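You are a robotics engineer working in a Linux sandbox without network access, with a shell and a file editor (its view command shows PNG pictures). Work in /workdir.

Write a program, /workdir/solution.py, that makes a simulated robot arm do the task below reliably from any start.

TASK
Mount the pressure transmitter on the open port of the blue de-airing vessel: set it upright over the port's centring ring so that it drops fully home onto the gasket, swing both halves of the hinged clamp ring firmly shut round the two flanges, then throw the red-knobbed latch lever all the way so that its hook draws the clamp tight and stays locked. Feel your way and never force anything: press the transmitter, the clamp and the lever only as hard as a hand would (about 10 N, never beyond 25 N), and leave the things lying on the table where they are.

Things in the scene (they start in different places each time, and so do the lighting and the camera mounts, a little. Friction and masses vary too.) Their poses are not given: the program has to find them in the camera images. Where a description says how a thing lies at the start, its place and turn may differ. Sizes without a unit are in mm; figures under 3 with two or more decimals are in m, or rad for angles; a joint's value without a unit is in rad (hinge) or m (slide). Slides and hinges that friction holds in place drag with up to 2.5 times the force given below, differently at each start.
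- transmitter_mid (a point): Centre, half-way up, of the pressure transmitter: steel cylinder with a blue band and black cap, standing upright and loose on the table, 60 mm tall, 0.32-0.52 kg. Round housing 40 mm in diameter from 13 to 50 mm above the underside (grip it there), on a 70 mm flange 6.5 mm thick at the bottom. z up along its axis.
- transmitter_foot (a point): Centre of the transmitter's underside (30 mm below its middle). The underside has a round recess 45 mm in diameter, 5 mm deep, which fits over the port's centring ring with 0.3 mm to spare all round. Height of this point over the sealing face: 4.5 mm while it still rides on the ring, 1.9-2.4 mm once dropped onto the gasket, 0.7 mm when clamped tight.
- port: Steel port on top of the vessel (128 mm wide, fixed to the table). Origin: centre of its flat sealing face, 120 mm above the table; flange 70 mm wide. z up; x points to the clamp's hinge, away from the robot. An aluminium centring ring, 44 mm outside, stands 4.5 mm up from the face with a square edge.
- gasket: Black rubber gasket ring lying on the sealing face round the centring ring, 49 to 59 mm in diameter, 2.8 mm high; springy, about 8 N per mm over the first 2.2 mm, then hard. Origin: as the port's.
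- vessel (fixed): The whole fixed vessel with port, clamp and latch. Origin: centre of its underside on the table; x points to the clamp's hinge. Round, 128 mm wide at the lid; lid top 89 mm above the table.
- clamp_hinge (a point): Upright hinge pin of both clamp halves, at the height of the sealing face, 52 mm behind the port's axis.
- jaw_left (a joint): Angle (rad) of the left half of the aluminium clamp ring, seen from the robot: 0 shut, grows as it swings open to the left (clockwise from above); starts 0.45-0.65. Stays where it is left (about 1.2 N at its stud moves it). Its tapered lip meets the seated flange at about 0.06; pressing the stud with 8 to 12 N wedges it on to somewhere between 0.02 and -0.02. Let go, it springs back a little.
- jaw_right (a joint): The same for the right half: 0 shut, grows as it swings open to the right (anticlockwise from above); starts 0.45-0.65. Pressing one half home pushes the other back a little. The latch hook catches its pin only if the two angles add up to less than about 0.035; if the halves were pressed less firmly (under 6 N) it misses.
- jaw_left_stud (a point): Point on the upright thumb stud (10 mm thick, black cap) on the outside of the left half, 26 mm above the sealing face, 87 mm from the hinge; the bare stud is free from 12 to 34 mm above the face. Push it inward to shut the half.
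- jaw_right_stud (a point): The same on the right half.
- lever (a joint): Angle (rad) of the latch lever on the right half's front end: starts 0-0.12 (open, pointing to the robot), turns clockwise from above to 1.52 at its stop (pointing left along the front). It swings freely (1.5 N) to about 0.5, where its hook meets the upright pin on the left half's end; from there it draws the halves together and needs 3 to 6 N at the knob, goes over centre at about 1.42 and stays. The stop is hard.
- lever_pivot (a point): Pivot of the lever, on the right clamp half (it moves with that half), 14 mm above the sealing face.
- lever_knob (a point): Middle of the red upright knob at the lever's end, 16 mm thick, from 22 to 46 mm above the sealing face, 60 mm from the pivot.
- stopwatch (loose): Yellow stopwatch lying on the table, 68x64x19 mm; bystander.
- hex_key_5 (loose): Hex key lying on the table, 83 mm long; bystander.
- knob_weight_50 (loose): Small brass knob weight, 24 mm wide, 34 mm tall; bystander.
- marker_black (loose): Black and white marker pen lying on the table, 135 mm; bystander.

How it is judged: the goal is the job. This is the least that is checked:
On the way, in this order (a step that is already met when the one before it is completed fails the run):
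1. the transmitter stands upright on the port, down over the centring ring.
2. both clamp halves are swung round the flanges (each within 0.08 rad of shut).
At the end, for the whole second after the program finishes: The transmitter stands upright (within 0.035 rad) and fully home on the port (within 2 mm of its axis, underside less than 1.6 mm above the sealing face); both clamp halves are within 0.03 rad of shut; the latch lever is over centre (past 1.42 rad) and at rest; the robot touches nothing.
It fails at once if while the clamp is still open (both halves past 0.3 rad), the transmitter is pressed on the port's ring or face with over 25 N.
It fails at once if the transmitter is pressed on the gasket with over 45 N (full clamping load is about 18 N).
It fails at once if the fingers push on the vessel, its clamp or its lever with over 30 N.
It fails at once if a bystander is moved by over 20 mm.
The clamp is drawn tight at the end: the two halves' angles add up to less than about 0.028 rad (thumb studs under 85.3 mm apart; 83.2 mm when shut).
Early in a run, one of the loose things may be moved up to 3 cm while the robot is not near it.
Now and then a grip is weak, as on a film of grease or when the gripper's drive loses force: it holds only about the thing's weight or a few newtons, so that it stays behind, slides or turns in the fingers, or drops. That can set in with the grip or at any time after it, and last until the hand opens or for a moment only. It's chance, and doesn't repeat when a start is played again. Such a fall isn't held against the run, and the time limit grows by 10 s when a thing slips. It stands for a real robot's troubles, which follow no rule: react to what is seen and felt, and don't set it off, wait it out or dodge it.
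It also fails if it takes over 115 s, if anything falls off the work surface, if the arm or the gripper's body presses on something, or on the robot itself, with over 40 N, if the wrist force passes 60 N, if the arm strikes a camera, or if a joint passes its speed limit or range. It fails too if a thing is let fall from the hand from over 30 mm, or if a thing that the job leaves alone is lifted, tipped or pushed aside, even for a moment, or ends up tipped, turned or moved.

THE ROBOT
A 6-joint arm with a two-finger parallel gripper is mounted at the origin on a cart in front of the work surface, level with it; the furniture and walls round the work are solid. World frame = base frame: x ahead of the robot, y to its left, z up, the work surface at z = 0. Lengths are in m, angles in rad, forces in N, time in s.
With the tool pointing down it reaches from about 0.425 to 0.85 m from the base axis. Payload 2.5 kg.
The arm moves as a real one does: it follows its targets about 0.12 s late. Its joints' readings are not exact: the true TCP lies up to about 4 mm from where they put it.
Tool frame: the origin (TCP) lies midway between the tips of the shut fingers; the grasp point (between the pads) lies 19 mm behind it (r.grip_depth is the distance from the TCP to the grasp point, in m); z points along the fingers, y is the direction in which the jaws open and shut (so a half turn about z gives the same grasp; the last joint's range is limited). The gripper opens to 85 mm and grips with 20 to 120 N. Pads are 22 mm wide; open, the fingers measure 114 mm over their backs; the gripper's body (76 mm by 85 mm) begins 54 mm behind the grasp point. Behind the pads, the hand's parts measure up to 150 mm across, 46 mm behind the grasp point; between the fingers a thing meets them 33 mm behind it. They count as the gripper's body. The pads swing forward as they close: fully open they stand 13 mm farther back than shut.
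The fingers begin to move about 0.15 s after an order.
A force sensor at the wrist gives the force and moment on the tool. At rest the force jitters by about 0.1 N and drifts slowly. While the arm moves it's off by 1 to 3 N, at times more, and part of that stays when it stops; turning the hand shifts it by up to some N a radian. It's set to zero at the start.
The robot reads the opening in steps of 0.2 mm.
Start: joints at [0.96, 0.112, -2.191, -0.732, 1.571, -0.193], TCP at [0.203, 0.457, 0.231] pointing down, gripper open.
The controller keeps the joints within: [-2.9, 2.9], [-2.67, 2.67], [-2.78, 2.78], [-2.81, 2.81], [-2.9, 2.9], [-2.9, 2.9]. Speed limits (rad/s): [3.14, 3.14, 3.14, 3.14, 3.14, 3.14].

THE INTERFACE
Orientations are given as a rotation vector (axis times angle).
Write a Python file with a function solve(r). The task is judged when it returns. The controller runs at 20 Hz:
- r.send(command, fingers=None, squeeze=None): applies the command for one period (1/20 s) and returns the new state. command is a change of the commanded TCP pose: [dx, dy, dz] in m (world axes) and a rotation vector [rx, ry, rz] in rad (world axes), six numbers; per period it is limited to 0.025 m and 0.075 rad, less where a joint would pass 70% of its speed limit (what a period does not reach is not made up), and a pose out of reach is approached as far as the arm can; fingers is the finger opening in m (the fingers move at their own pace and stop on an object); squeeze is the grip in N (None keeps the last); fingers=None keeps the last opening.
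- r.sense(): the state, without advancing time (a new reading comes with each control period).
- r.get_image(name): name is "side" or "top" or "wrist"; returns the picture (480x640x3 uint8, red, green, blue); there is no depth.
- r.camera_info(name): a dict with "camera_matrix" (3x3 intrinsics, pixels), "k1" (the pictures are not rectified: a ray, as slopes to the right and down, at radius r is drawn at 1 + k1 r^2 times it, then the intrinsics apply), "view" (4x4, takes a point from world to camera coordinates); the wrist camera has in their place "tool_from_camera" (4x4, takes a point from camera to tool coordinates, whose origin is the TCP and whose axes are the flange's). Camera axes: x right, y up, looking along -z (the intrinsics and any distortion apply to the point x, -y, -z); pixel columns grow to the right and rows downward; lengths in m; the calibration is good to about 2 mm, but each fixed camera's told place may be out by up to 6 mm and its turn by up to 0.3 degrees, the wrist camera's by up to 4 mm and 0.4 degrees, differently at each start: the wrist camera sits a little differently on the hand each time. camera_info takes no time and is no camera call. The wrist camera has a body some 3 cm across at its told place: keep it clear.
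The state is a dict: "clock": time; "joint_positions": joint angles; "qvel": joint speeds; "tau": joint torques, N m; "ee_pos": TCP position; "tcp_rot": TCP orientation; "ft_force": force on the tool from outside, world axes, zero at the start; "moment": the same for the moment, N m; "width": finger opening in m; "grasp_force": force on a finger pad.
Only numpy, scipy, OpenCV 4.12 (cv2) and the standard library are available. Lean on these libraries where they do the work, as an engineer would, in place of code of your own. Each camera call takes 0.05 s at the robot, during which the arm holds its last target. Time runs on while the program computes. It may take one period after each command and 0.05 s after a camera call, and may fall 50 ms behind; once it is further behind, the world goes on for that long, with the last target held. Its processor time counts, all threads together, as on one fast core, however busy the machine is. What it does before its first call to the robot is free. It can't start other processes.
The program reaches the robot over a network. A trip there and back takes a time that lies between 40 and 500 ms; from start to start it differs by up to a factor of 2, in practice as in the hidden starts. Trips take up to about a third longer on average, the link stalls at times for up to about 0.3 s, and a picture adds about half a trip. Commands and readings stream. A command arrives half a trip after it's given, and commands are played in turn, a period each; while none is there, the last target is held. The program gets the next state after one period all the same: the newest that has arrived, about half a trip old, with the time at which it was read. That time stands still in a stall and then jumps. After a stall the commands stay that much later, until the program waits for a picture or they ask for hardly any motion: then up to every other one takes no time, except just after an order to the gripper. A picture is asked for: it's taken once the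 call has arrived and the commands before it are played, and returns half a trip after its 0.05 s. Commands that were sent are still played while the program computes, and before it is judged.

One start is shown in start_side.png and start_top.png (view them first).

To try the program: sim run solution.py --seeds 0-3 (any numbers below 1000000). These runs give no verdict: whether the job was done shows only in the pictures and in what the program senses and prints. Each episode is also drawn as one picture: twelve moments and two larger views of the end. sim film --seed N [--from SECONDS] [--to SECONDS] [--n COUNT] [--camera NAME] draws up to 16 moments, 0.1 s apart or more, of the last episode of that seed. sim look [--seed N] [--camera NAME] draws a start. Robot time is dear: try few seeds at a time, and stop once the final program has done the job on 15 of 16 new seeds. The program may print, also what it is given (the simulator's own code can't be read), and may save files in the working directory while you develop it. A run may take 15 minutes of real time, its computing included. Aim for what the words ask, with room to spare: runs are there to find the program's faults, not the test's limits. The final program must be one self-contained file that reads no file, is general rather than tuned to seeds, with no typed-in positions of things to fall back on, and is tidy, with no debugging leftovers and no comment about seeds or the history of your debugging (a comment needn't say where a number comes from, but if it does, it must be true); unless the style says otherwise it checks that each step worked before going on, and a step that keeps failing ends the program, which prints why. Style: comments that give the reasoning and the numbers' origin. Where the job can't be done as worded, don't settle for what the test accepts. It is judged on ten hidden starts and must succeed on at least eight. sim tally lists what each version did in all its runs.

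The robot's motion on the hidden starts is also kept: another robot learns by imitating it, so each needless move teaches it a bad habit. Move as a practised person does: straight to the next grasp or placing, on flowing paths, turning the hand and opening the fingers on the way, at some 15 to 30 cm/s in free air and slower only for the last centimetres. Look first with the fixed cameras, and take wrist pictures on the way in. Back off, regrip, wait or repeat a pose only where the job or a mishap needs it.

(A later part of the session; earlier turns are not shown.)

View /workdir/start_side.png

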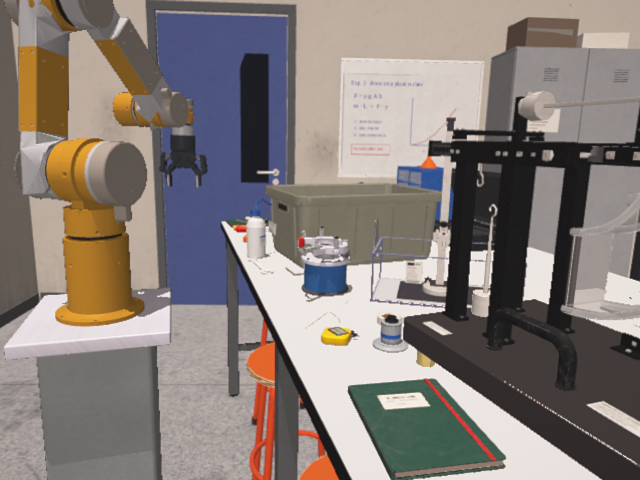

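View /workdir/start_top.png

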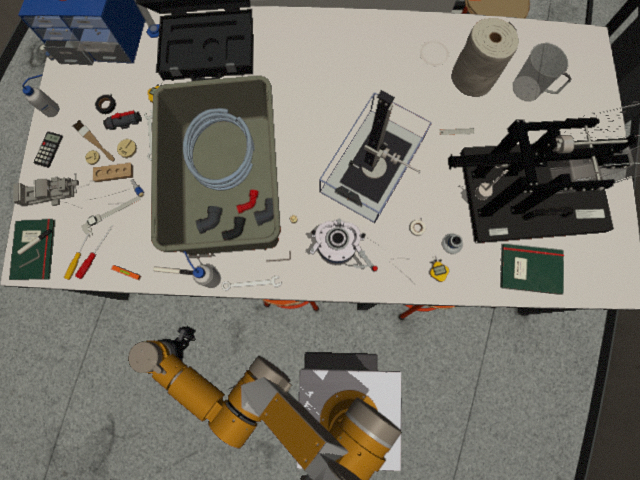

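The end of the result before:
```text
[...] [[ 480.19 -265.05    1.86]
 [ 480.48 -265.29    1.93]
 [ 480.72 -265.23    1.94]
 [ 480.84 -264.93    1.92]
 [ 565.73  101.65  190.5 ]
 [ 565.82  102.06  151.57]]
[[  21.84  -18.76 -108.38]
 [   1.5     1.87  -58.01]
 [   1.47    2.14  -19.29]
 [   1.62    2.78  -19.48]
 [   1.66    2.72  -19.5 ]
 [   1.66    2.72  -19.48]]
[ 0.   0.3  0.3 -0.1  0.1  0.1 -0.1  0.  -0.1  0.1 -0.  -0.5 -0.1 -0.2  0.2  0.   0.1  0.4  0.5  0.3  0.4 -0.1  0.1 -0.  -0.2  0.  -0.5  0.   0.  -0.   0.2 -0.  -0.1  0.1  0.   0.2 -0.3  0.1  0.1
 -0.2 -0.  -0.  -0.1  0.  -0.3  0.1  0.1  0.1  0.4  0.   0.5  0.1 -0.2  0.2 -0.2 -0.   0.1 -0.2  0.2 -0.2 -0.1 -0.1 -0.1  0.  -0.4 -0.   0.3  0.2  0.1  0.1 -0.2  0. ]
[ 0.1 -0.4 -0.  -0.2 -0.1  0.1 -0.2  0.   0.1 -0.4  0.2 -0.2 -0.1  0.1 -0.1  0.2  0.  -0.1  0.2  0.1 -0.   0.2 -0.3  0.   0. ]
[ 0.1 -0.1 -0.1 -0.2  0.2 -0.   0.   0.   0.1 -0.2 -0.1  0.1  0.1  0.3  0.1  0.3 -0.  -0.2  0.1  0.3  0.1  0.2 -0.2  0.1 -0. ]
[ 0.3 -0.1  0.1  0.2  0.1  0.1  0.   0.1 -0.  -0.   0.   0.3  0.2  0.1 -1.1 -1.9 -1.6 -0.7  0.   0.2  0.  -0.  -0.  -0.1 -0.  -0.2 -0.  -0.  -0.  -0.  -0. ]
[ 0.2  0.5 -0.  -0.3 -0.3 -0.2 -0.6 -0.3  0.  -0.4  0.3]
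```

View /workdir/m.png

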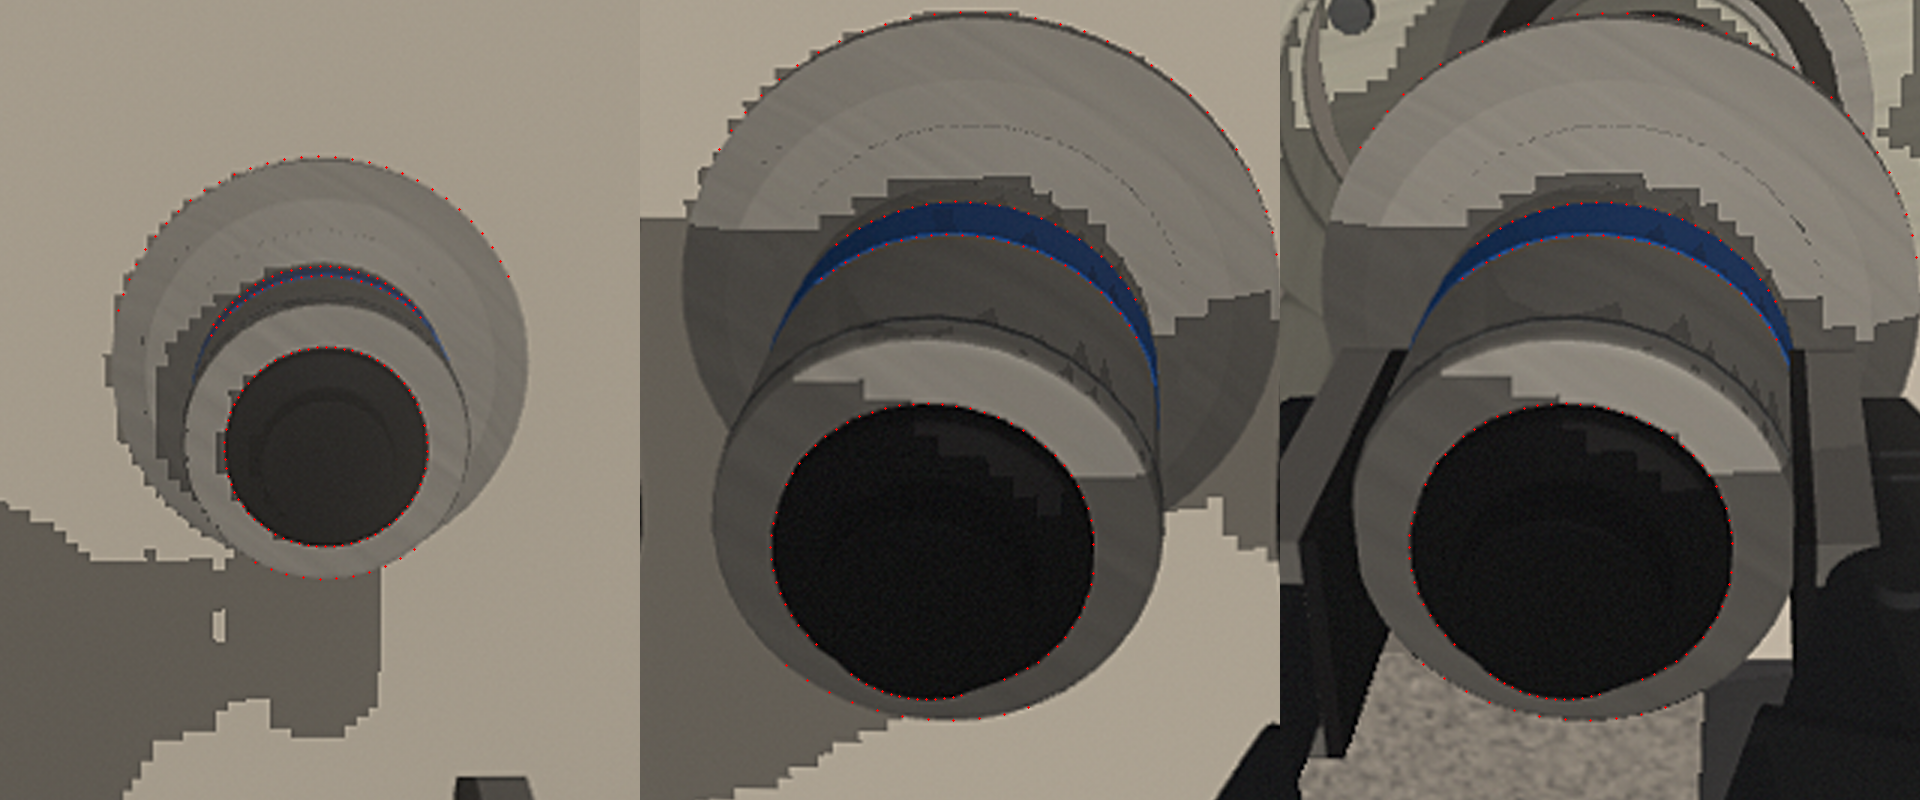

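```bash
cd /workdir; cat > solution.py <<'E'
"""Mount the pressure transmitter on the vessel's port, shut the clamp and throw its latch.

The top camera gives rough places. One wrist picture on the way in locates the transmitter; a
second shows it in the hand together with the port, so that errors of the arm and of the camera
mount cancel between the two. Every contact is then made by feel.

Readings are about half a second behind the commands, too late to stop on a force. So near a
contact the command may run only a short lead ahead of the measured position, which bounds the
force whatever the delay.
"""
import cv2
import numpy as np
from scipy.optimize import least_squares
from scipy.spatial.transform import Rotation

MM = 1e-3
DT = 0.05
UP = np.array([0.0, 0.0, 1.0])

# From the task's description. Heights on the vessel are over the sealing face.
FACE_HEIGHT = 120 * MM
GASKET_RADII, GASKET_TOP = (24.5 * MM, 29.5 * MM), 2.8 * MM
RING_TOP = 4.5 * MM
FLANGE_RADIUS = 35 * MM
HINGE_OFFSET = 52 * MM
STUD_ARM = 87 * MM
STUD_SHUT = np.arcsin(83.2 / 2 / 87)     # a shut half's stud, off the centre line, from the hinge
TIGHT_GAP = 85.3 * MM
LEVER_ARM, LEVER_STOP, LEVER_LOCKED = 60 * MM, 1.52, 1.42
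KNOB_RADIUS, KNOB_MID = 8 * MM, 34 * MM
PAD_HALF_WIDTH = 11 * MM
FINGER_THICKNESS = 14.5 * MM             # (114 - 85) / 2

# Measured in wrist pictures from several sides. Pairs are (radius, height).
BORE_RADIUS = 18 * MM
CAP_RIMS = np.array([(13.89, 50.0), (13.89, 52.5), (8.62, 60.0)]) * MM
BAND_RIMS = np.array([(20.03, 19.76), (20.03, 28.24)]) * MM
STUD_CAP = (6.4 * MM, 37.5 * MM)
PIVOT_ARM, PIVOT_SHUT = 121.3 * MM, 0.125    # the lever's pivot, from the hinge like a stud
LEVER_ZERO = 0.17                        # at angle 0 the lever points this far outward
RUBBER = 1.3 * MM                        # black layer on a pad's face
SENSOR_HEIGHT = 0.19                     # over the TCP: change of moment per sideways force

# Chosen.
GRIP_HEIGHT = 21 * MM                    # TCP over the foot: on the housing, above the stopwatch
GRIP_FORCE = 50.0
GRIP_OPENING = 58 * MM                   # 9 mm clear of the housing on each side
FAST, BRISK, SLOW = 0.28, 0.15, 0.05     # m/s: free air, short hops, the last centimetre
TURN_RATE = 1.2                          # rad/s; the controller allows 1.5
HAND_FORCE = 11.0                        # within the 8 to 12 N that wedge a half home
TRIES = 4


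class Mishap(Exception):
    """A step did not work; the text says why."""


def unit(angle):
    """Level unit vector(s) at the given heading(s)."""
    angle = np.asarray(angle, float)
    return np.stack([np.cos(angle), np.sin(angle), np.zeros_like(angle)], -1)


def heading(vector):
    return np.arctan2(vector[1], vector[0])


def wrap(angle):
    return (angle + np.pi) % (2 * np.pi) - np.pi


def span(a, b):
    """Level distance between points."""
    return np.linalg.norm((a - b)[..., :2], axis=-1)


def at_height(point, z):
    return np.array([point[0], point[1], z])


def down(yaw):
    """The tool pointing down, with its x axis (the camera's side) at the given heading."""
    return Rotation.from_euler("z", yaw) * Rotation.from_euler("x", np.pi)


# ---------------------------------------------------------------------------------------- vision

class View:
    """A picture and the pose it was taken from (4x4, camera to world)."""

    def __init__(self, image, info, pose):
        self.image, self.info = image.astype(np.float32), info
        # In the red channel the black parts and the blue band are all dark against steel.
        self.red = np.ascontiguousarray(self.image[..., 0])
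        self.axes, self.origin = pose[:3, :3], pose[:3, 3]

    def project(self, points):
        local = (points - self.origin) @ self.axes
        slope = local[..., :2] * [1, -1] / -local[..., 2:]
        # The cap on r^2 keeps far-off points from folding back into the picture.
        r2 = np.minimum((slope ** 2).sum(-1, keepdims=True), 1.5)
        matrix = np.asarray(self.info["camera_matrix"])
        return slope * (1 + self.info["k1"] * r2) * np.diag(matrix)[:2] + matrix[:2, 2]

    @staticmethod
    def sample(layer, pixels):
        return cv2.remap(layer, pixels.astype(np.float32), None, cv2.INTER_LINEAR,
                         borderMode=cv2.BORDER_REPLICATE)

    def plan(self, layer, centre, half, step):
        """The picture redrawn on the level plane through centre, and each cell's place."""
        ticks = np.arange(-round(half / step), round(half / step) + 1) * step
        places = centre + np.stack(np.meshgrid(ticks, ticks, [0.0], indexing="ij"), -1)[:, :, 0]
        return self.sample(layer, self.project(places)), places

    def rim(self, centre, rims, angles, tilt=np.eye(3)):
        """Pixels and outward normals of the joint outline of coaxial circles (radius, height)."""
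        radius, height = np.asarray(rims).T[:, :, None, None]
        pixels, ahead = (self.project(centre + (radius * unit(a) + height * UP) @ tilt.T)
                         for a in (angles, angles + 0.01))
        # Seen from above, a rising angle runs anticlockwise, which fixes the normal's side.
        normals = (ahead - pixels)[0, :, ::-1] * [-1, 1]
        normals /= np.linalg.norm(normals, axis=1, keepdims=True)
        outermost = (pixels * normals).sum(-1).argmax(0)
        return pixels[outermost, np.arange(len(angles))], normals

    def edges(self, pixels, normals, reach):
        """The strongest dark-to-light step within reach along each normal, and if it is clear."""
        offsets = np.arange(-reach - 2, reach + 2.1, 0.5)
        profile = self.sample(self.red, pixels[:, None] + normals[:, None] * offsets[:, None])
        level = np.log(profile + 10)     # ratios look the same in light and in shadow
        rise = level[:, 6:-2] - level[:, 2:-6]
        window = rise.argmax(1)[:, None] + np.arange(1, 8)
        slope = np.take_along_axis(profile, window + 1, 1) - np.take_along_axis(profile, window - 1, 1)
        weight = np.maximum(slope, 0) ** 2 + 1e-9
        shift = (weight * offsets[window]).sum(1) / weight.sum(1)
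        return pixels + normals * shift[:, None], rise.max(1) > 0.15

    def fit(self, outline, guess, reaches):
        """Fit outline(x) -> (pixels, normals) to the edges. Gives x and which points lie on one."""
        x = np.asarray(guess, float)
        for reach in reaches:
            pixels, normals = outline(x)
            found, clear = self.edges(pixels, normals, reach)
            result = least_squares(lambda x: ((outline(x)[0] - found) * normals).sum(1) * clear, x,
                                   loss="cauchy", f_scale=0.2 * reach, x_scale="jac", max_nfev=8,
                                   ftol=1e-3)
            x = result.x
        return x, clear & (np.abs(result.fun) < 0.8)


def join(*outlines):
    return tuple(np.vstack(part) for part in zip(*outlines))


def polar_grid(half, step):
    ticks = np.arange(-round(half / step), round(half / step) + 1) * step
    x, y = np.meshgrid(ticks, ticks, indexing="ij")
    return np.hypot(x, y), np.arctan2(y, x)


def spot_port(view, near, half, step):
    """Rough centre of the port, from its bull's-eye of black bore and black gasket."""
    plan, places = view.plan(view.red, near + GASKET_TOP * UP, half, step)
    radius, _ = polar_grid(FLANGE_RADIUS, step)
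    black = (radius < BORE_RADIUS) | ((radius > GASKET_RADII[0]) & (radius < GASKET_RADII[1]))
    pattern = cv2.GaussianBlur(np.float32(~black), (0, 0), 0.7)
    match = cv2.matchTemplate(np.log(plan + 10), pattern, cv2.TM_CCOEFF_NORMED)
    row, col = np.add(np.unravel_index(match.argmax(), match.shape), len(pattern) // 2)
    return places[row, col] - GASKET_TOP * UP


def spot_discs(view, near, half, step, radius, sides=6):
    """Dark discs on the level plane through near, as (contrast, centre), the clearest first.

    A disc must be darker than so many of the six sectors round it."""
    plan, places = view.plan(view.red, near, half, step)
    level = np.log(plan + 10)
    r, angle = polar_grid(1.5 * radius, step)

    def mean(mask):
        return cv2.filter2D(level, -1, np.float32(mask / mask.sum()))

    surround = (r > 1.15 * radius) & (r < 1.5 * radius)
    sector = ((angle + np.pi) // (np.pi / 3)) % 6
    around = np.sort([mean(surround & (sector == k)) for k in range(6)], axis=0)[-sides]
    contrast = around - mean(r < 0.85 * radius)
    peaks = (contrast == cv2.dilate(contrast, np.ones(r.shape, np.uint8))) & (contrast > 0.1)
    return sorted(zip(contrast[peaks], places[peaks]), key=lambda disc: -disc[0])


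def band_blueness(view, foot):
    """How much bluer the view is where the band would be than on the housing above it."""
    facing = foot + BAND_RIMS[0, 0] * unit(heading(view.origin - foot) + np.linspace(-0.7, 0.7, 7))
    # A range of heights takes up the fixed cameras' calibration error.
    colour = view.sample(view.image, view.project(facing[:, None] + np.arange(10, 50, 3)[:, None] * MM * UP))
    blue = np.log((colour[..., 2] + 5) / (colour[..., 0] + 5)).mean(0)
    return blue.max() - np.median(blue)


def spot_transmitter(top, side, port):
    """Rough foot of the transmitter on the table: a black cap in reach, over a blue band."""
    cap_radius, cap_height = CAP_RIMS[1]
    scored = []
    for contrast, cap in spot_discs(top, at_height(port, cap_height), 0.55, 3.5 * MM, cap_radius):
        foot = at_height(cap, 0)
        # Within the arm's reach, and not a part of the vessel.
        if 0.38 < span(foot, 0 * UP) < 0.87 and foot[0] > 0.36 and span(foot, port) > 0.11:
            blue = min(band_blueness(top, foot), 0.3) * 2 + min(band_blueness(side, foot), 0.5)
            scored.append((contrast + blue, foot))
    if not scored:
        raise Mishap("the fixed cameras do not show the transmitter")
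    return max(scored, key=lambda entry: entry[0])[1]


def spot_knob(view, near, half, step):
    """Middle of the red knob, searched round near."""
    plan, places = view.plan(view.image, near, half, step)
    red = plan[..., 0] > 1.7 * plan[..., 1] + 15
    red &= plan[..., 1] < 1.5 * plan[..., 2] + 10      # not the orange arm, stools or brass
    count, labels, stats, _ = cv2.connectedComponentsWithStats(np.uint8(red))
    if count < 2:
        raise Mishap("the latch knob is not in view")
    area = stats[1:, cv2.CC_STAT_AREA] * step ** 2
    return places[labels == 1 + np.abs(np.log(area / (4 * KNOB_RADIUS ** 2))).argmin()].mean(0)


def fit_port(view, near):
    """Centre of the sealing face, from both edges of the gasket, so that blur cancels."""
    angles = np.linspace(0, 2 * np.pi, 72, endpoint=False)

    def outline(centre):
        outer = view.rim(centre, [(GASKET_RADII[1], 0), (GASKET_RADII[1], GASKET_TOP)], angles)
        # The hole shows the innermost of its two rims: their sum less the outermost.
        low, high = (view.rim(centre, [(GASKET_RADII[0], z)], angles)[0] for z in (0, GASKET_TOP))
        far, normals = view.rim(centre, [(GASKET_RADII[0], 0), (GASKET_RADII[0], GASKET_TOP)], angles)
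        return join(outer, (low + high - far, -normals))

    centre, good = view.fit(outline, spot_port(view, near, 65 * MM, MM), (4, 2, 1.5))
    if good.mean() < 0.5:
        raise Mishap("the port's gasket is not clear in the wrist picture")
    return centre


def fit_transmitter(view, guess):
    """The transmitter's foot and its tilt (a Rotation) from cap and band, or None."""
    round_cap = np.linspace(0, 2 * np.pi, 60, endpoint=False)
    facing = heading(view.origin - guess) + np.linspace(-0.9, 0.9, 25)
    cap_offset = CAP_RIMS[0, 1] * UP

    def pose(x):
        """x holds the cap's place and, optionally, the tilt about it."""
        tilt = Rotation.from_rotvec([*x[3:], 0] if len(x) > 3 else [0, 0, 0])
        return x[:3] - tilt.apply(cap_offset), tilt

    def outline(x):
        foot, tilt = pose(x)
        tilt = tilt.as_matrix()
        upper, outward = view.rim(foot, BAND_RIMS[1:], facing, tilt)
        return join(view.rim(foot, CAP_RIMS, round_cap, tilt),
                    view.rim(foot, BAND_RIMS[:1], facing, tilt), (upper, -outward))

    cap, _ = view.fit(lambda x: view.rim(x - cap_offset, CAP_RIMS, round_cap), guess + cap_offset, (8, 3))
    x, good = view.fit(outline, [*cap, 0, 0], (5, 2))
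    # A tilt within the camera mount's own error is taken as none, which steadies the foot.
    if np.linalg.norm(x[3:]) < 0.02:
        x, good = view.fit(outline, x[:3], (2, 1.5))
    on_cap, on_band = good[:len(round_cap)].mean(), good[len(round_cap):].mean()
    return pose(x) if on_cap > 0.6 and on_band > 0.4 else None


def find_transmitter(view, near, half, drops=(0,)):
    """Foot and tilt of the transmitter, its foot near the given point or lower by a drop."""
    cap_radius, cap_height = CAP_RIMS[1]
    for drop in drops:
        discs = spot_discs(view, near + (cap_height - drop) * UP, half, 1.5 * MM, cap_radius)
        for _, cap in discs[:2]:
            found = fit_transmitter(view, cap - cap_height * UP)
            if found:
                return found
    return None


def find_studs(view, port, yaw, opening):
    """The left and right stud's cap, with the halves expected about so far open."""
    radius, height = STUD_CAP
    studs = []
    for side in (1, -1):
        expected = port + HINGE_OFFSET * unit(yaw) - STUD_ARM * unit(yaw - side * (STUD_SHUT + opening))
        # The stud's own shaft may darken two sectors.
        discs = spot_discs(view, expected + height * UP, 35 * MM, 0.7 * MM, radius, sides=4)
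        fits = []
        for _, cap in discs[:3]:
            angles = heading(cap - view.origin) + np.linspace(-2.2, 2.2, 30)
            x, good = view.fit(lambda x: view.rim(at_height(x, port[2]), [STUD_CAP], angles), cap[:2], (4, 2))
            fits.append((good.mean(), at_height(x, port[2])))
            if good.mean() > 0.7:
                break
        share, stud = max(fits, key=lambda fit: fit[0], default=(0, None))
        if share < 0.4:
            raise Mishap("a thumb stud is not clear in the wrist picture")
        studs.append(stud)
    return studs


def camera_shift(view, width):
    """Where the wrist camera really sits across the hand, less its told place.

    view is posed in the tool frame. The line between each pad's rubber and its metal has a
    known place there and does not depend on the background."""
    heights = np.linspace(-40, -18, 14)[:, None] * MM * UP     # on the pads at any opening

    def outline(shift):
        lines = []
        for side in (1, -1):
            pixels = view.project(heights + [PAD_HALF_WIDTH - shift[0], side * (width / 2 + RUBBER) - shift[1], 0])
            along = (pixels[-1] - pixels[0]) / np.linalg.norm(pixels[-1] - pixels[0])
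            lines.append((pixels, np.tile([-along[1] * side, along[0] * side], (len(pixels), 1))))
        return join(*lines)

    def contrast(shift):
        pixels, normals = outline(shift)
        across = view.sample(view.red, pixels[:, None] + normals[:, None] * np.array([-2, 2])[:, None])
        return np.minimum(np.diff(np.log(across + 10)), 0.7).mean()

    ticks = np.arange(-5, 5.1) * MM      # the mount is out by up to 4 mm
    shift, good = view.fit(outline, max(((x, y) for x in ticks for y in ticks), key=contrast), (3, 2))
    return np.array([*shift, 0]) if good.mean() > 0.6 else np.zeros(3)


class Clamp:
    """The clamp's hinge, heading and opening, from the port's centre and the two studs."""

    def __init__(self, port, studs):
        left, right = studs
        self.gap = span(left, right)
        # The hinge lies behind the studs, one stud arm from each.
        depth = np.sqrt(max(STUD_ARM ** 2 - self.gap ** 2 / 4, 0))
        self.hinge = (left + right) / 2 + depth * unit(heading(left - right) - np.pi / 2)
        if abs(span(self.hinge, port) - HINGE_OFFSET) > 5 * MM:
            raise Mishap("the studs seen do not fit the clamp")
        self.port, self.yaw = port, heading(self.hinge - port)
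        self.opening = {side: side * wrap(self.yaw - heading(self.hinge - stud)) - STUD_SHUT
                        for side, stud in ((1, left), (-1, right))}

    def pivot(self, opening=0.0):
        return self.hinge - PIVOT_ARM * unit(self.yaw + PIVOT_SHUT + opening)

    def lever_angle(self, knob):
        opening = self.opening[-1]
        return wrap(self.yaw + opening + LEVER_ZERO - heading(self.pivot(opening) - knob))


# ---------------------------------------------------------------------------------------- motion

class Arm:
    """Keeps the commanded pose and moves it along smooth paths."""

    def __init__(self, robot):
        self.robot = robot
        self.state = robot.sense()
        self.pos, self.rot = self.measured()
        self.shift = None                # of the wrist camera, from the first picture

    def measured(self):
        return np.array(self.state["ee_pos"]), Rotation.from_rotvec(self.state["tcp_rot"])

    def wrench(self):
        return np.concatenate([self.state["ft_force"], self.state["moment"]])

    def yaw(self):
        return heading(self.rot.apply([1, 0, 0]))

    def step(self, pos=None, rot=None, fingers=None):
        pos, rot = self.pos if pos is None else pos, self.rot if rot is None else rot
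        command = np.concatenate([pos - self.pos, (rot * self.rot.inv()).as_rotvec()])
        self.state = self.robot.send(command, fingers=fingers, squeeze=None if fingers is None else GRIP_FORCE)
        self.pos, self.rot = pos, rot

    def glide(self, *legs, watch=None):
        """Flow through legs of (position, rotation, speed[, finger opening set as the leg begins]).

        The corners are rounded by a 0.35 s window. If watch() turns true, the arm brakes along its
        path and the result is False."""
        start, knots, times, orders = self.rot, [np.concatenate([self.pos, np.zeros(3)])], [0.0], {}
        for pos, rot, speed, *fingers in legs:
            if fingers:
                orders[round(times[-1] / DT)] = fingers[0]
            knots.append(np.concatenate([pos, (rot * start.inv()).as_rotvec()]))
            move = knots[-1] - knots[-2]
            times.append(times[-1] + max(np.linalg.norm(move[:3]) / speed, np.linalg.norm(move[3:]) / TURN_RATE, 1e-3))
        window = np.hanning(9)[1:-1] / np.hanning(9).sum()
        tick, done = 0, True
        end = times[-1]
        while (tick - len(window) + 1) * DT < end:
            tick += 1
            moments = np.minimum((tick - np.arange(len(window))) * DT, end)
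            pose = np.array([np.interp(moments, times, column) @ window for column in np.transpose(knots)])
            self.step(pose[:3], Rotation.from_rotvec(pose[3:]) * start, orders.get(tick - 1) if done else None)
            if done and watch and watch():
                end, done = min(end, tick * DT), False
        return done

    def settle(self, tolerance=0.4 * MM):
        """Hold until the readings have caught up with the command; gives the wrench at rest."""
        wrenches = []
        for _ in range(40):
            self.step()
            if np.linalg.norm(self.measured()[0] - self.pos) < tolerance:
                wrenches.append(self.wrench())
                if len(wrenches) == 3:
                    break
        return np.mean(wrenches or [self.wrench()], axis=0)

    def fixed_view(self, name):
        info = self.robot.camera_info(name)
        return View(self.robot.get_image(name), info, np.linalg.inv(info["view"]))

    def wrist_view(self):
        for _ in range(5):               # twice the arm's lag, so the picture is taken at rest
            self.step()
        image, info = self.robot.get_image("wrist"), self.robot.camera_info("wrist")
        self.state = self.robot.sense()
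        pos, rot = self.measured()
        mount = np.array(info["tool_from_camera"])
        if self.shift is None:
            self.shift = camera_shift(View(image, info, mount), self.state["width"])
            # The first reading is some mm off the controller's own target; at rest they agree.
            self.pos, self.rot = pos, rot
        mount[:3, 3] += self.shift
        tool = np.eye(4)
        tool[:3, :3], tool[:3, 3] = rot.as_matrix(), pos
        return View(image, info, tool @ mount)


# ------------------------------------------------------------------------------- the transmitter

class Bench:
    """What the fixed cameras tell: rough places of the port, the knob and the tall dark furniture."""

    def __init__(self, top):
        self.port = spot_port(top, np.array([0.6, 0, FACE_HEIGHT]), 0.3, 2.5 * MM)   # middle of the reach
        self.knob = spot_knob(top, self.port + KNOB_MID * UP, 0.18, 2 * MM)
        # With the right half and the lever at their mean starts, the knob bears 2.2 rad to the right.
        self.yaw = wrap(heading(self.knob - self.port) + 2.2)
        self.top = top

    def grasp_yaw(self, foot):
        """The hand's heading with most room for the knuckles and the camera; near the placing's."""
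        # Dark areas wider than the cap, drawn at knuckle height, count as furniture.
        plan, places = self.top.plan(self.top.image, at_height(foot, 70 * MM), 0.13, 4 * MM)
        bright = plan.max(-1)
        dark = cv2.morphologyEx(np.uint8(bright < 0.35 * np.percentile(bright, 80)), cv2.MORPH_OPEN,
                                np.ones((10, 10), np.uint8), borderValue=0)
        furniture = places[dark > 0]
        stud = self.port + 78 * MM * unit(self.yaw - 1.43)
        clamp = np.linspace(stud, self.knob, 8)

        def merit(yaw):
            knuckles = foot + np.linspace(-50, 50, 5)[:, None] * MM * unit(yaw + np.pi / 2)
            camera = foot + down(yaw).apply([80 * MM, 14 * MM, 0])
            room = [20 * MM, span(clamp, camera).min() - 30 * MM]
            room += [span(knuckles[:, None], points).min() - 22 * MM for points in (furniture, clamp) if len(points)]
            return min(room) - 4 * MM * abs(yaw - self.yaw - 0.3)

        return max(np.arange(-0.9, 1.6, 0.1), key=merit)


def approach(arm, bench, foot):
    """Fly over the clamp to just above the transmitter, and find it there."""
    rot = down(bench.grasp_yaw(foot))
    lookout = foot + 0.105 * UP
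    # Over the knob's top until the hand is past it. The middle point keeps the path on an arc,
    # since the straight line from the start would pass inside the arm's reach.
    over = at_height(foot + 0.04 * unit(heading(arm.pos - foot)) * (span(foot, bench.knob) > 0.14), 0.195)
    middle = (arm.pos + over) / 2
    middle = at_height(max(span(middle, 0 * UP), 0.44) * unit(heading(middle)), max(middle[2], 0.2))
    halfway = Rotation.concatenate([arm.rot, rot]).mean()
    arm.glide((middle, halfway, FAST, GRIP_OPENING), (over, rot, FAST), (lookout, rot, FAST))
    # It may have been moved by 3 cm since the fixed cameras looked.
    return find_transmitter(arm.wrist_view(), foot, 0.07)


def holding(arm):
    return 35 * MM < arm.state["width"] < 43 * MM     # the 40 mm housing; the pads give a little


def grasp(arm, bench, foot, tilt):
    yaw = bench.grasp_yaw(foot) if foot[2] < FACE_HEIGHT / 2 else bench.yaw + 0.25
    rot, axis = tilt * down(yaw), tilt.apply(UP)
    arm.glide((foot + 0.075 * axis, rot, BRISK, GRIP_OPENING), (foot + 0.03 * axis, rot, BRISK),
              (foot + GRIP_HEIGHT * axis, rot, SLOW))
    arm.step(fingers=0.0)
    for _ in range(40):
        arm.step()
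        if arm.state["grasp_force"] > 1 and arm.state["width"] < 43 * MM or arm.state["width"] < 35 * MM:
            break
    if not holding(arm):
        raise Mishap("the fingers missed the transmitter")


def carry(arm, bench):
    """Carry it to just short of the port, where one picture shows both."""
    rot = down(bench.yaw + 0.25)
    hover = bench.port - rot.apply([52 * MM, 0, 0]) + (40 * MM + GRIP_HEIGHT) * UP
    # The foot passes 10 to 20 mm over the knob's top.
    lifted = at_height(arm.pos, FACE_HEIGHT + 56 * MM + GRIP_HEIGHT)
    legs = [(arm.pos + 10 * MM * UP, arm.rot, BRISK), (lifted, arm.rot, FAST)]
    if span(hover, lifted) > 0.08:
        legs.append((at_height(hover + 0.035 * unit(heading(lifted - hover)), lifted[2] + 10 * MM), rot, FAST))
    if not arm.glide(*legs, (hover, rot, BRISK), watch=lambda: not holding(arm)):
        raise Mishap("the transmitter slipped out of the grip")


def seat(arm, port, foot, tilt):
    """Lower the held transmitter over the centring ring, feeling for the way in."""
    pos, rot = arm.measured()
    rot = tilt.inv() * rot               # rights the transmitter if it has turned in the fingers
    home = port + tilt.inv().apply(pos - foot)       # the TCP with the foot on the sealing face
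    # Centred before the flange comes down between the halves, which stand 10 mm high.
    if not arm.glide((home + 22 * MM * UP, rot, BRISK), (home + 12 * MM * UP, rot, SLOW),
                     (home + (RING_TOP + 1.2 * MM) * UP, rot, SLOW / 2), watch=lambda: not holding(arm)):
        raise Mishap("the transmitter slipped out of the grip")
    rest = arm.settle()
    sensor = (SENSOR_HEIGHT + home[2] - port[2]) * UP        # seen from the foot
    load = np.zeros(6)
    for _ in range(round(12 / DT)):
        load += 0.4 * (arm.wrench() - rest - load)
        force = load[:3]
        pos = arm.measured()[0]
        height = pos[2] - home[2]
        # Carried by the gasket, it is 2 mm lower than on the ring; this threshold lies between.
        if height < GASKET_TOP + 0.2 * MM and force[2] > 2.5 or height < 1.2 * MM:
            return
        if not holding(arm) or span(arm.pos, home) > 3 * MM:
            break
        # Arm and grip together give about 13 N/mm, so this lead presses with 12 N at most.
        depth = max(pos[2] - 0.9 * MM + 0.07 * MM * force[2], home[2] + 0.8 * MM)
        move = np.clip(depth - arm.pos[2], -0.15 * MM, 0.15 * MM) * UP
        if force[2] > 3:
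            # Off centre, the recess's rim rests on the ring on the side it has to move toward.
            moment = load[3:] + np.cross(sensor, force)
            move += 1.2 * MM * DT * unit(heading(np.cross(UP, moment)))
        arm.step(arm.pos + move)
    raise Mishap("the transmitter did not drop over the centring ring")


def let_go(arm):
    arm.step(fingers=GRIP_OPENING)
    for _ in range(5):                   # with the picture's own wait, time for the pads to part
        arm.step()


def place(arm, bench):
    """Look, seat the transmitter, let go and check it. Gives the clamp as seen on the way in."""
    view = arm.wrist_view()
    held = find_transmitter(view, arm.pos - GRIP_HEIGHT * UP, 40 * MM, drops=np.arange(0, 25, 8) * MM)
    if not held or not holding(arm):
        raise Mishap("the transmitter slipped out of the grip")
    port = bench.port = fit_port(view, bench.port)
    clamp = Clamp(port, find_studs(view, port, bench.yaw, 0.55))
    bench.yaw = clamp.yaw
    seat(arm, port, *held)
    let_go(arm)
    found = find_transmitter(arm.wrist_view(), port + 2 * MM * UP, 40 * MM)
    if not found or span(found[0], port) > 2 * MM or found[0][2] - port[2] > 3.4 * MM or found[1].magnitude() > 0.035:
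        raise Mishap("the transmitter is not down on the gasket")
    return clamp


def mount(arm, bench, foot):
    found = approach(arm, bench, foot)
    if not found:
        raise Mishap("the wrist camera does not show the transmitter")
    grasp(arm, bench, *found)
    carry(arm, bench)
    return place(arm, bench)


# ------------------------------------------------------------------------------------- the clamp

class Push:
    """The shut fingers behind an upright post that swings about an upright pivot.

    The post bears zero + sense * angle from the pivot, and is pushed toward rising angles. A flat
    face of the fingers, standoff from the TCP and at bearing face from the tool's x axis, stays
    square to its path."""

    def __init__(self, pivot, radius, zero, sense, standoff, face):
        self.pivot, self.radius, self.zero, self.sense = pivot, radius, zero, sense
        self.standoff, self.face = standoff, face

    def forward(self, angle):
        return self.zero + self.sense * (angle + np.pi / 2)

    def pose(self, angle):
        post = self.pivot + self.radius * unit(self.zero + self.sense * angle)
        return post - self.standoff * unit(self.forward(angle)), down(self.forward(angle) - self.face)

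    def angle(self, pos):
        """The post's angle with the fingers at pos touching it."""
        return wrap(self.sense * (heading(pos - self.pivot) - self.zero) + np.arctan2(self.standoff, self.radius))

    def legs(self, first, last, speed):
        return [(*self.pose(angle), speed) for angle in np.linspace(first, last, 12)]

    def press(self, arm, rest, limit):
        """Go on until the post pushes back with a hand's force; gives the angle reached."""
        force, firm = 0.0, 0
        for _ in range(round(10 / DT)):
            reached, commanded = self.angle(arm.measured()[0]), self.angle(arm.pos)
            force += 0.5 * (-(arm.wrench() - rest)[:3] @ unit(self.forward(reached)) - force)
            firm = firm + 1 if force > HAND_FORCE - 1 else 0
            if firm == 3 or reached > limit:
                break
            lead = 3.0 * MM - 0.1 * MM * force
            arm.step(*self.pose(commanded + np.clip((reached - commanded) * self.radius + lead, -0.3 * MM, 0.4 * MM) / self.radius))
        return reached


def stud_push(clamp, side):
    """Angles count down to shut: the push's angle is minus the half's.

    The left stud is pushed with the pads' edges and the right with a finger's back, so that the
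    hand need not turn between them."""
    standoff, face = (PAD_HALF_WIDTH, np.pi) if side == 1 else (FINGER_THICKNESS, np.pi / 2)
    return Push(clamp.hinge + 19 * MM * UP, STUD_ARM, clamp.yaw + np.pi - side * STUD_SHUT, side,
                standoff + STUD_CAP[0], face)


def shut_clamp(arm, clamp, rest):
    """Press both halves home, hopping over the transmitter. Gives the legs that ease off the last."""
    clear = clamp.port[2] + 72 * MM      # 10 mm over the transmitter's cap
    legs, leave = [], arm.pos
    for side in (1, -1):
        push = stud_push(clamp, side)
        first = -clamp.opening[side] - 0.11      # 10 mm behind the stud
        behind, rot = push.pose(first)
        legs += [(at_height(leave, clear), arm.rot, BRISK), (at_height(behind, clear), rot, FAST, 0.0)]
        # The lip meets the flange at 0.06; from there on by feel.
        arm.glide(*legs, (behind, rot, BRISK), *push.legs(first, max(first, -0.06), 0.08))
        opening = -push.press(arm, rest, 0.08)
        print("opening", side, opening)
        if abs(opening) > 0.07:
            raise Mishap(f"a clamp half stopped at {opening:.2f} rad")
        leave, rot = push.pose(-opening - 0.07)
        legs = [(leave, rot, SLOW)]
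    return legs


def throw_lever(arm, clamp, rest, legs):
    # The fingertips ride 7 mm over the pivot's boss and the hook.
    push = Push(clamp.pivot() + 27 * MM * UP, LEVER_ARM, clamp.yaw + np.pi + LEVER_ZERO, -1,
                FINGER_THICKNESS + KNOB_RADIUS, np.pi / 2)
    arm.glide(*legs, (*push.pose(-0.2), BRISK), *push.legs(-0.2, 0.4, 0.08), *push.legs(0.4, 1.3, 0.05))
    angle = push.press(arm, rest, LEVER_STOP + 0.2)
    print("lever", angle)
    leave, rot = push.pose(angle - 0.12)
    arm.glide((leave, rot, SLOW), (leave + 75 * MM * UP, rot, BRISK))


def inspect(arm, clamp):
    view = arm.wrist_view()
    seen = Clamp(clamp.port, find_studs(view, clamp.port, clamp.yaw, 0.0))
    return seen, seen.lever_angle(spot_knob(view, clamp.pivot() + KNOB_MID * UP, 0.08, 0.7 * MM))


def latch(arm, clamp):
    rest = arm.wrench()
    throw_lever(arm, clamp, rest, shut_clamp(arm, clamp, rest))
    seen, lever = inspect(arm, clamp)
    print(seen.gap, seen.opening, lever)


def solve(r):
    cv2.setNumThreads(1)
    arm = Arm(r)
    try:
        top, side = arm.fixed_view("top"), arm.fixed_view("side")
        bench = Bench(top)
        clamp = mount(arm, bench, spot_transmitter(top, side, bench.port))
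        latch(arm, clamp)
    except Mishap as mishap:
        print("Stopped:", mishap)
E
cat > devtail.py <<'E'

import pickle as _pk, sys as _sys, time as _tm, hashlib as _hl
_solve=solve; _ev=[]
def _trace(name):
    f=globals()[name]
    def g(*a,**k):
        t=_tm.process_time(); o=f(*a,**k); _ev.append((name,_R.r.sense()['clock'],_tm.process_time()-t,o)); return o
    globals()[name]=g
for _n in ('fit_port','find_transmitter','find_studs','camera_shift','spot_transmitter','spot_knob'): _trace(_n)
class _Rec:
    def __init__(s,r): s.r=r; s.log=[]; s.ims=[]; s.grip_depth=r.grip_depth
    def sense(s): return s.r.sense()
    def camera_info(s,n): return s.r.camera_info(n)
    def get_image(s,n):
        im=s.r.get_image(n); s.ims.append((n,im,s.r.sense(),len(s.log))); return im
    def send(s,c,fingers=None,squeeze=None):
        st=s.r.send(c,fingers=fingers,squeeze=squeeze); f=_sys._getframe(1); pos=f.f_locals['pos']; names=[]
        while f: names.append(f.f_code.co_name); f=f.f_back
        s.log.append((names[1:4],np.array(pos),st,fingers)); return st
def solve(r):
    global _R; _R=R=_Rec(r); np.set_printoptions(precision=2,suppress=True,linewidth=200)
    try: _solve(R)
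    finally:
        for n,t,c,o in _ev:
            if n=='find_transmitter' and o: print('%5.1f %.2f'%(t,c),n,o[0]*1e3,o[1].as_rotvec()*1e3)
            elif o is not None and '-v' in VERB: print('%5.1f %.2f'%(t,c),n,np.ravel(o)*1e3)
        k=_hl.md5(R.ims[0][1].tobytes()).hexdigest()[:5]; print('log',k)
        _pk.dump(dict(info={n:r.camera_info(n) for n in('top','side','wrist')},log=R.log,ims=R.ims,ev=_ev),open(f'/workdir/d/r_{k}.pkl','wb'))
VERB='-v'
E
cat > off1.py <<'E'
from solution import *; import pickle,time
cv2.setNumThreads(1); np.set_printoptions(precision=2,suppress=True,linewidth=200)
def wv(im,s,c,sh=0):
    T=np.eye(4);T[:3,:3]=Rotation.from_rotvec(s['tcp_rot']).as_matrix();T[:3,3]=s['ee_pos']; C=c['tool_from_camera'].copy(); C[:3,3]+=sh; return View(im,c,T@C)
if __name__=='__main__':
  d=pickle.load(open('d/ex0.pkl','rb')); I=d['info']
  for s in range(24):
    t=time.time(); top,side=[View(cv2.imread(f'd/{n}_{s}.png')[...,::-1],I[n],np.linalg.inv(I[n]['view'])) for n in('top','side')]
    b=Bench(top); f=spot_transmitter(top,side,b.port); print(s,b.port,round(b.yaw,2),f,round(b.grasp_yaw(f),1),round(time.time()-t,2))
  for f,p,yaw,idx,tr in (('ex0',[.568,-.07,.12],-.25,[0,1],{4:[.57,-.31,0],5:[.57,-.31,0]}),('ex2',[.564,.1,.12],.15,[0],{1:[.48,-.265,0],3:[.48,-.265,0],5:[.564,.1,.19]}),('ex3',[.48,-.1,.12],-.2,[0,1,16,17,18],{})):
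    d=pickle.load(open(f'd/{f}.pkl','rb')); c=d['info']['wrist']
    for im,s,*_ in d['shots'][:4]: sh=camera_shift(View(im,c,c['tool_from_camera']),s['width']) if s['width']>.05 else sh; print(sh*1e3,end=' ')
    print()
    for i in idx:
      v=wv(*d['shots'][i][:2],c,sh); t=time.time(); P=fit_port(v,np.array(p)); t1=time.time(); C=Clamp(P,find_studs(v,P,yaw,.55)); print(P*1e3,C.yaw,C.opening,span(C.hinge,P),t1-t,time.time()-t1)
    for i,q in tr.items():
      t=time.time(); o=find_transmitter(wv(*d['shots'][i][:2],c,sh),np.array(q),.07); print(o[0]*1e3,o[1].as_rotvec(),time.time()-t)
E
python3 off1.py
```

```text
0 [ 0.57 -0.07  0.12] -0.19 [ 0.59 -0.33  0.  ] 1.5 0.42
1 [0.6  0.13 0.12] 0.08 [ 0.5  -0.23  0.  ] 0.4 0.28
2 [ 0.51 -0.08  0.12] -0.6 [ 0.64 -0.29  0.  ] -0.9 0.29
3 [ 0.55 -0.07  0.12] -0.41 [ 0.5  -0.37  0.  ] -0.1 0.29
4 [ 0.58 -0.    0.12] -0.17 [ 0.54 -0.3   0.  ] 0.1 0.28
5 [ 0.52 -0.01  0.12] 0.02 [ 0.45 -0.36  0.  ] 0.3 0.27
6 [ 0.59 -0.04  0.12] -0.19 [ 0.44 -0.4   0.  ] 0.1 0.27
7 [ 0.53 -0.05  0.12] -0.15 [ 0.5  -0.31  0.  ] 0.2 0.27
8 [0.54 0.02 0.12] -0.18 [ 0.5  -0.33  0.  ] 0.1 0.28
9 [ 0.58 -0.07  0.12] 0.02 [ 0.44 -0.27  0.  ] 0.3 0.27
10 [ 0.6  -0.04  0.12] -0.08 [ 0.46 -0.24  0.  ] 0.2 0.27
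11 [0.54 0.03 0.12] -0.24 [ 0.44 -0.25  0.  ] 0.1 0.27
12 [ 0.54 -0.    0.12] -0.1 [ 0.47 -0.25  0.  ] 0.2 0.28
13 [ 0.52 -0.03  0.12] -0.01 [ 0.5  -0.27  0.  ] 0.3 0.27
14 [ 0.57 -0.04  0.12] 0.17 [ 0.49 -0.42  0.  ] 0.5 0.28
15 [ 0.5  -0.08  0.12] -0.19 [ 0.47 -0.27  0.  ] 0.1 0.27
16 [0.56 0.03 0.12] -0.01 [ 0.46 -0.28  0.  ] 0.3 0.28
17 [ 0.6  -0.07  0.12] -0.19 [ 0.48 -0.35  0.  ] 0.1 0.27
18 [0.6  0.07 0.12] -0.38 [ 0.43 -0.31  0.  ] -0.1 0.28
19 [0.58 0.05 0.12] -0.16 [ 0.46 -0.34  0.  ] 0.1 0.27
20 [ 0.57 -0.06  0.12] -0.01 [ 0.49 -0.33  0.  ] 0.3 0.27
21 [0.53 0.   0.12] -0.19 [ 0.41 -0.37  0.  ] 0.1 0.3
22 [ 0.55 -0.07  0.12] 0.05 [ 0.45 -0.41  0.  ] 0.4 0.32
23 [0.62 0.11 0.12] -0.24 [ 0.55 -0.27  0.  ] -0.2 0.29
[ 2.67 -1.42  0.  ] [ 2.68 -1.42  0.  ] [ 2.68 -1.42  0.  ] [ 2.68 -1.42  0.  ] 
[567.57 -69.29 121.59] -0.23898497506020952 {1: np.float64(0.5596914848990414), -1: np.float64(0.6378575483316139)} 0.05244326528836005 0.07602810859680176 0.10999894142150879
[567.94 -69.33 121.68] -0.23840051600221923 {1: np.float64(0.5628430579441434), -1: np.float64(0.6413183753389938)} 0.05211940239090174 0.07285261154174805 0.1165018081665039
[ 592.19 -345.59    2.56] [0. 0. 0.] 0.12081360816955566
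[ 592.88 -345.98    2.73] [0. 0. 0.] 0.09890317916870117
[2.14 2.55 0.  ] [0. 0. 0.] [0. 0. 0.] [0. 0. 0.] 
[564.31  99.88 121.35] 0.22448440617372 {1: np.float64(0.5609426931415961), -1: np.float64(0.4591322908014931)} 0.05228700403326769 0.04994058609008789 0.11284708976745605
[ 480.28 -265.12    2.18] [0. 0. 0.] 0.1305694580078125
[ 480.68 -265.21    1.87] [0. 0. 0.] 0.09581589698791504
[565.72 101.65 190.49] [0. 0. 0.] 0.09778332710266113
[ 4.75 -1.06  0.  ] [ 3.48 -0.51  0.  ] [ 3.48 -0.51  0.  ] [ 3.48 -0.51  0.  ] 
[ 481.22 -103.3   119.79] -0.20769311648705582 {1: np.float64(0.5092749216963567), -1: np.float64(0.5867748021074363)} 0.05194995644446459 0.04996323585510254 0.10765647888183594
[ 481.46 -102.48  119.54] -0.2060294933857507 {1: np.float64(0.5208195822040494), -1: np.float64(0.5939246334162066)} 0.05102450362176797 0.07207083702087402 0.10715532302856445
[ 481.5  -102.82  119.95] -0.20214927057532667 {1: np.float64(0.5122709109361093), -1: np.float64(0.581958538683757)} 0.052077658271606576 0.06969785690307617 0.12097477912902832
[ 481.47 -102.7   119.87] -0.2081266531464968 {1: np.float64(0.5164957393035344), -1: np.float64(0.5914116126611814)} 0.05113853126381286 0.06819915771484375 0.1244959831237793
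Traceback (most recent call last):
  File "/workdir/off1.py", line 15, in <module>
    v=wv(*d['shots'][i][:2],c,sh); t=time.time(); P=fit_port(v,np.array(p)); t1=time.time(); C=Clamp(P,find_studs(v,P,yaw,.55)); print(P*1e3,C.yaw,C.opening,span(C.hinge,P),t1-t,time.time()-t1)
                                                                                                       ~~~~~~~~~~^^^^^^^^^^^^^
  File "/workdir/solution.py", line 301, in find_studs
    raise Mishap("a thumb stud is not clear in the wrist picture")
solution.Mishap: a thumb stud is not clear in the wrist picture
```

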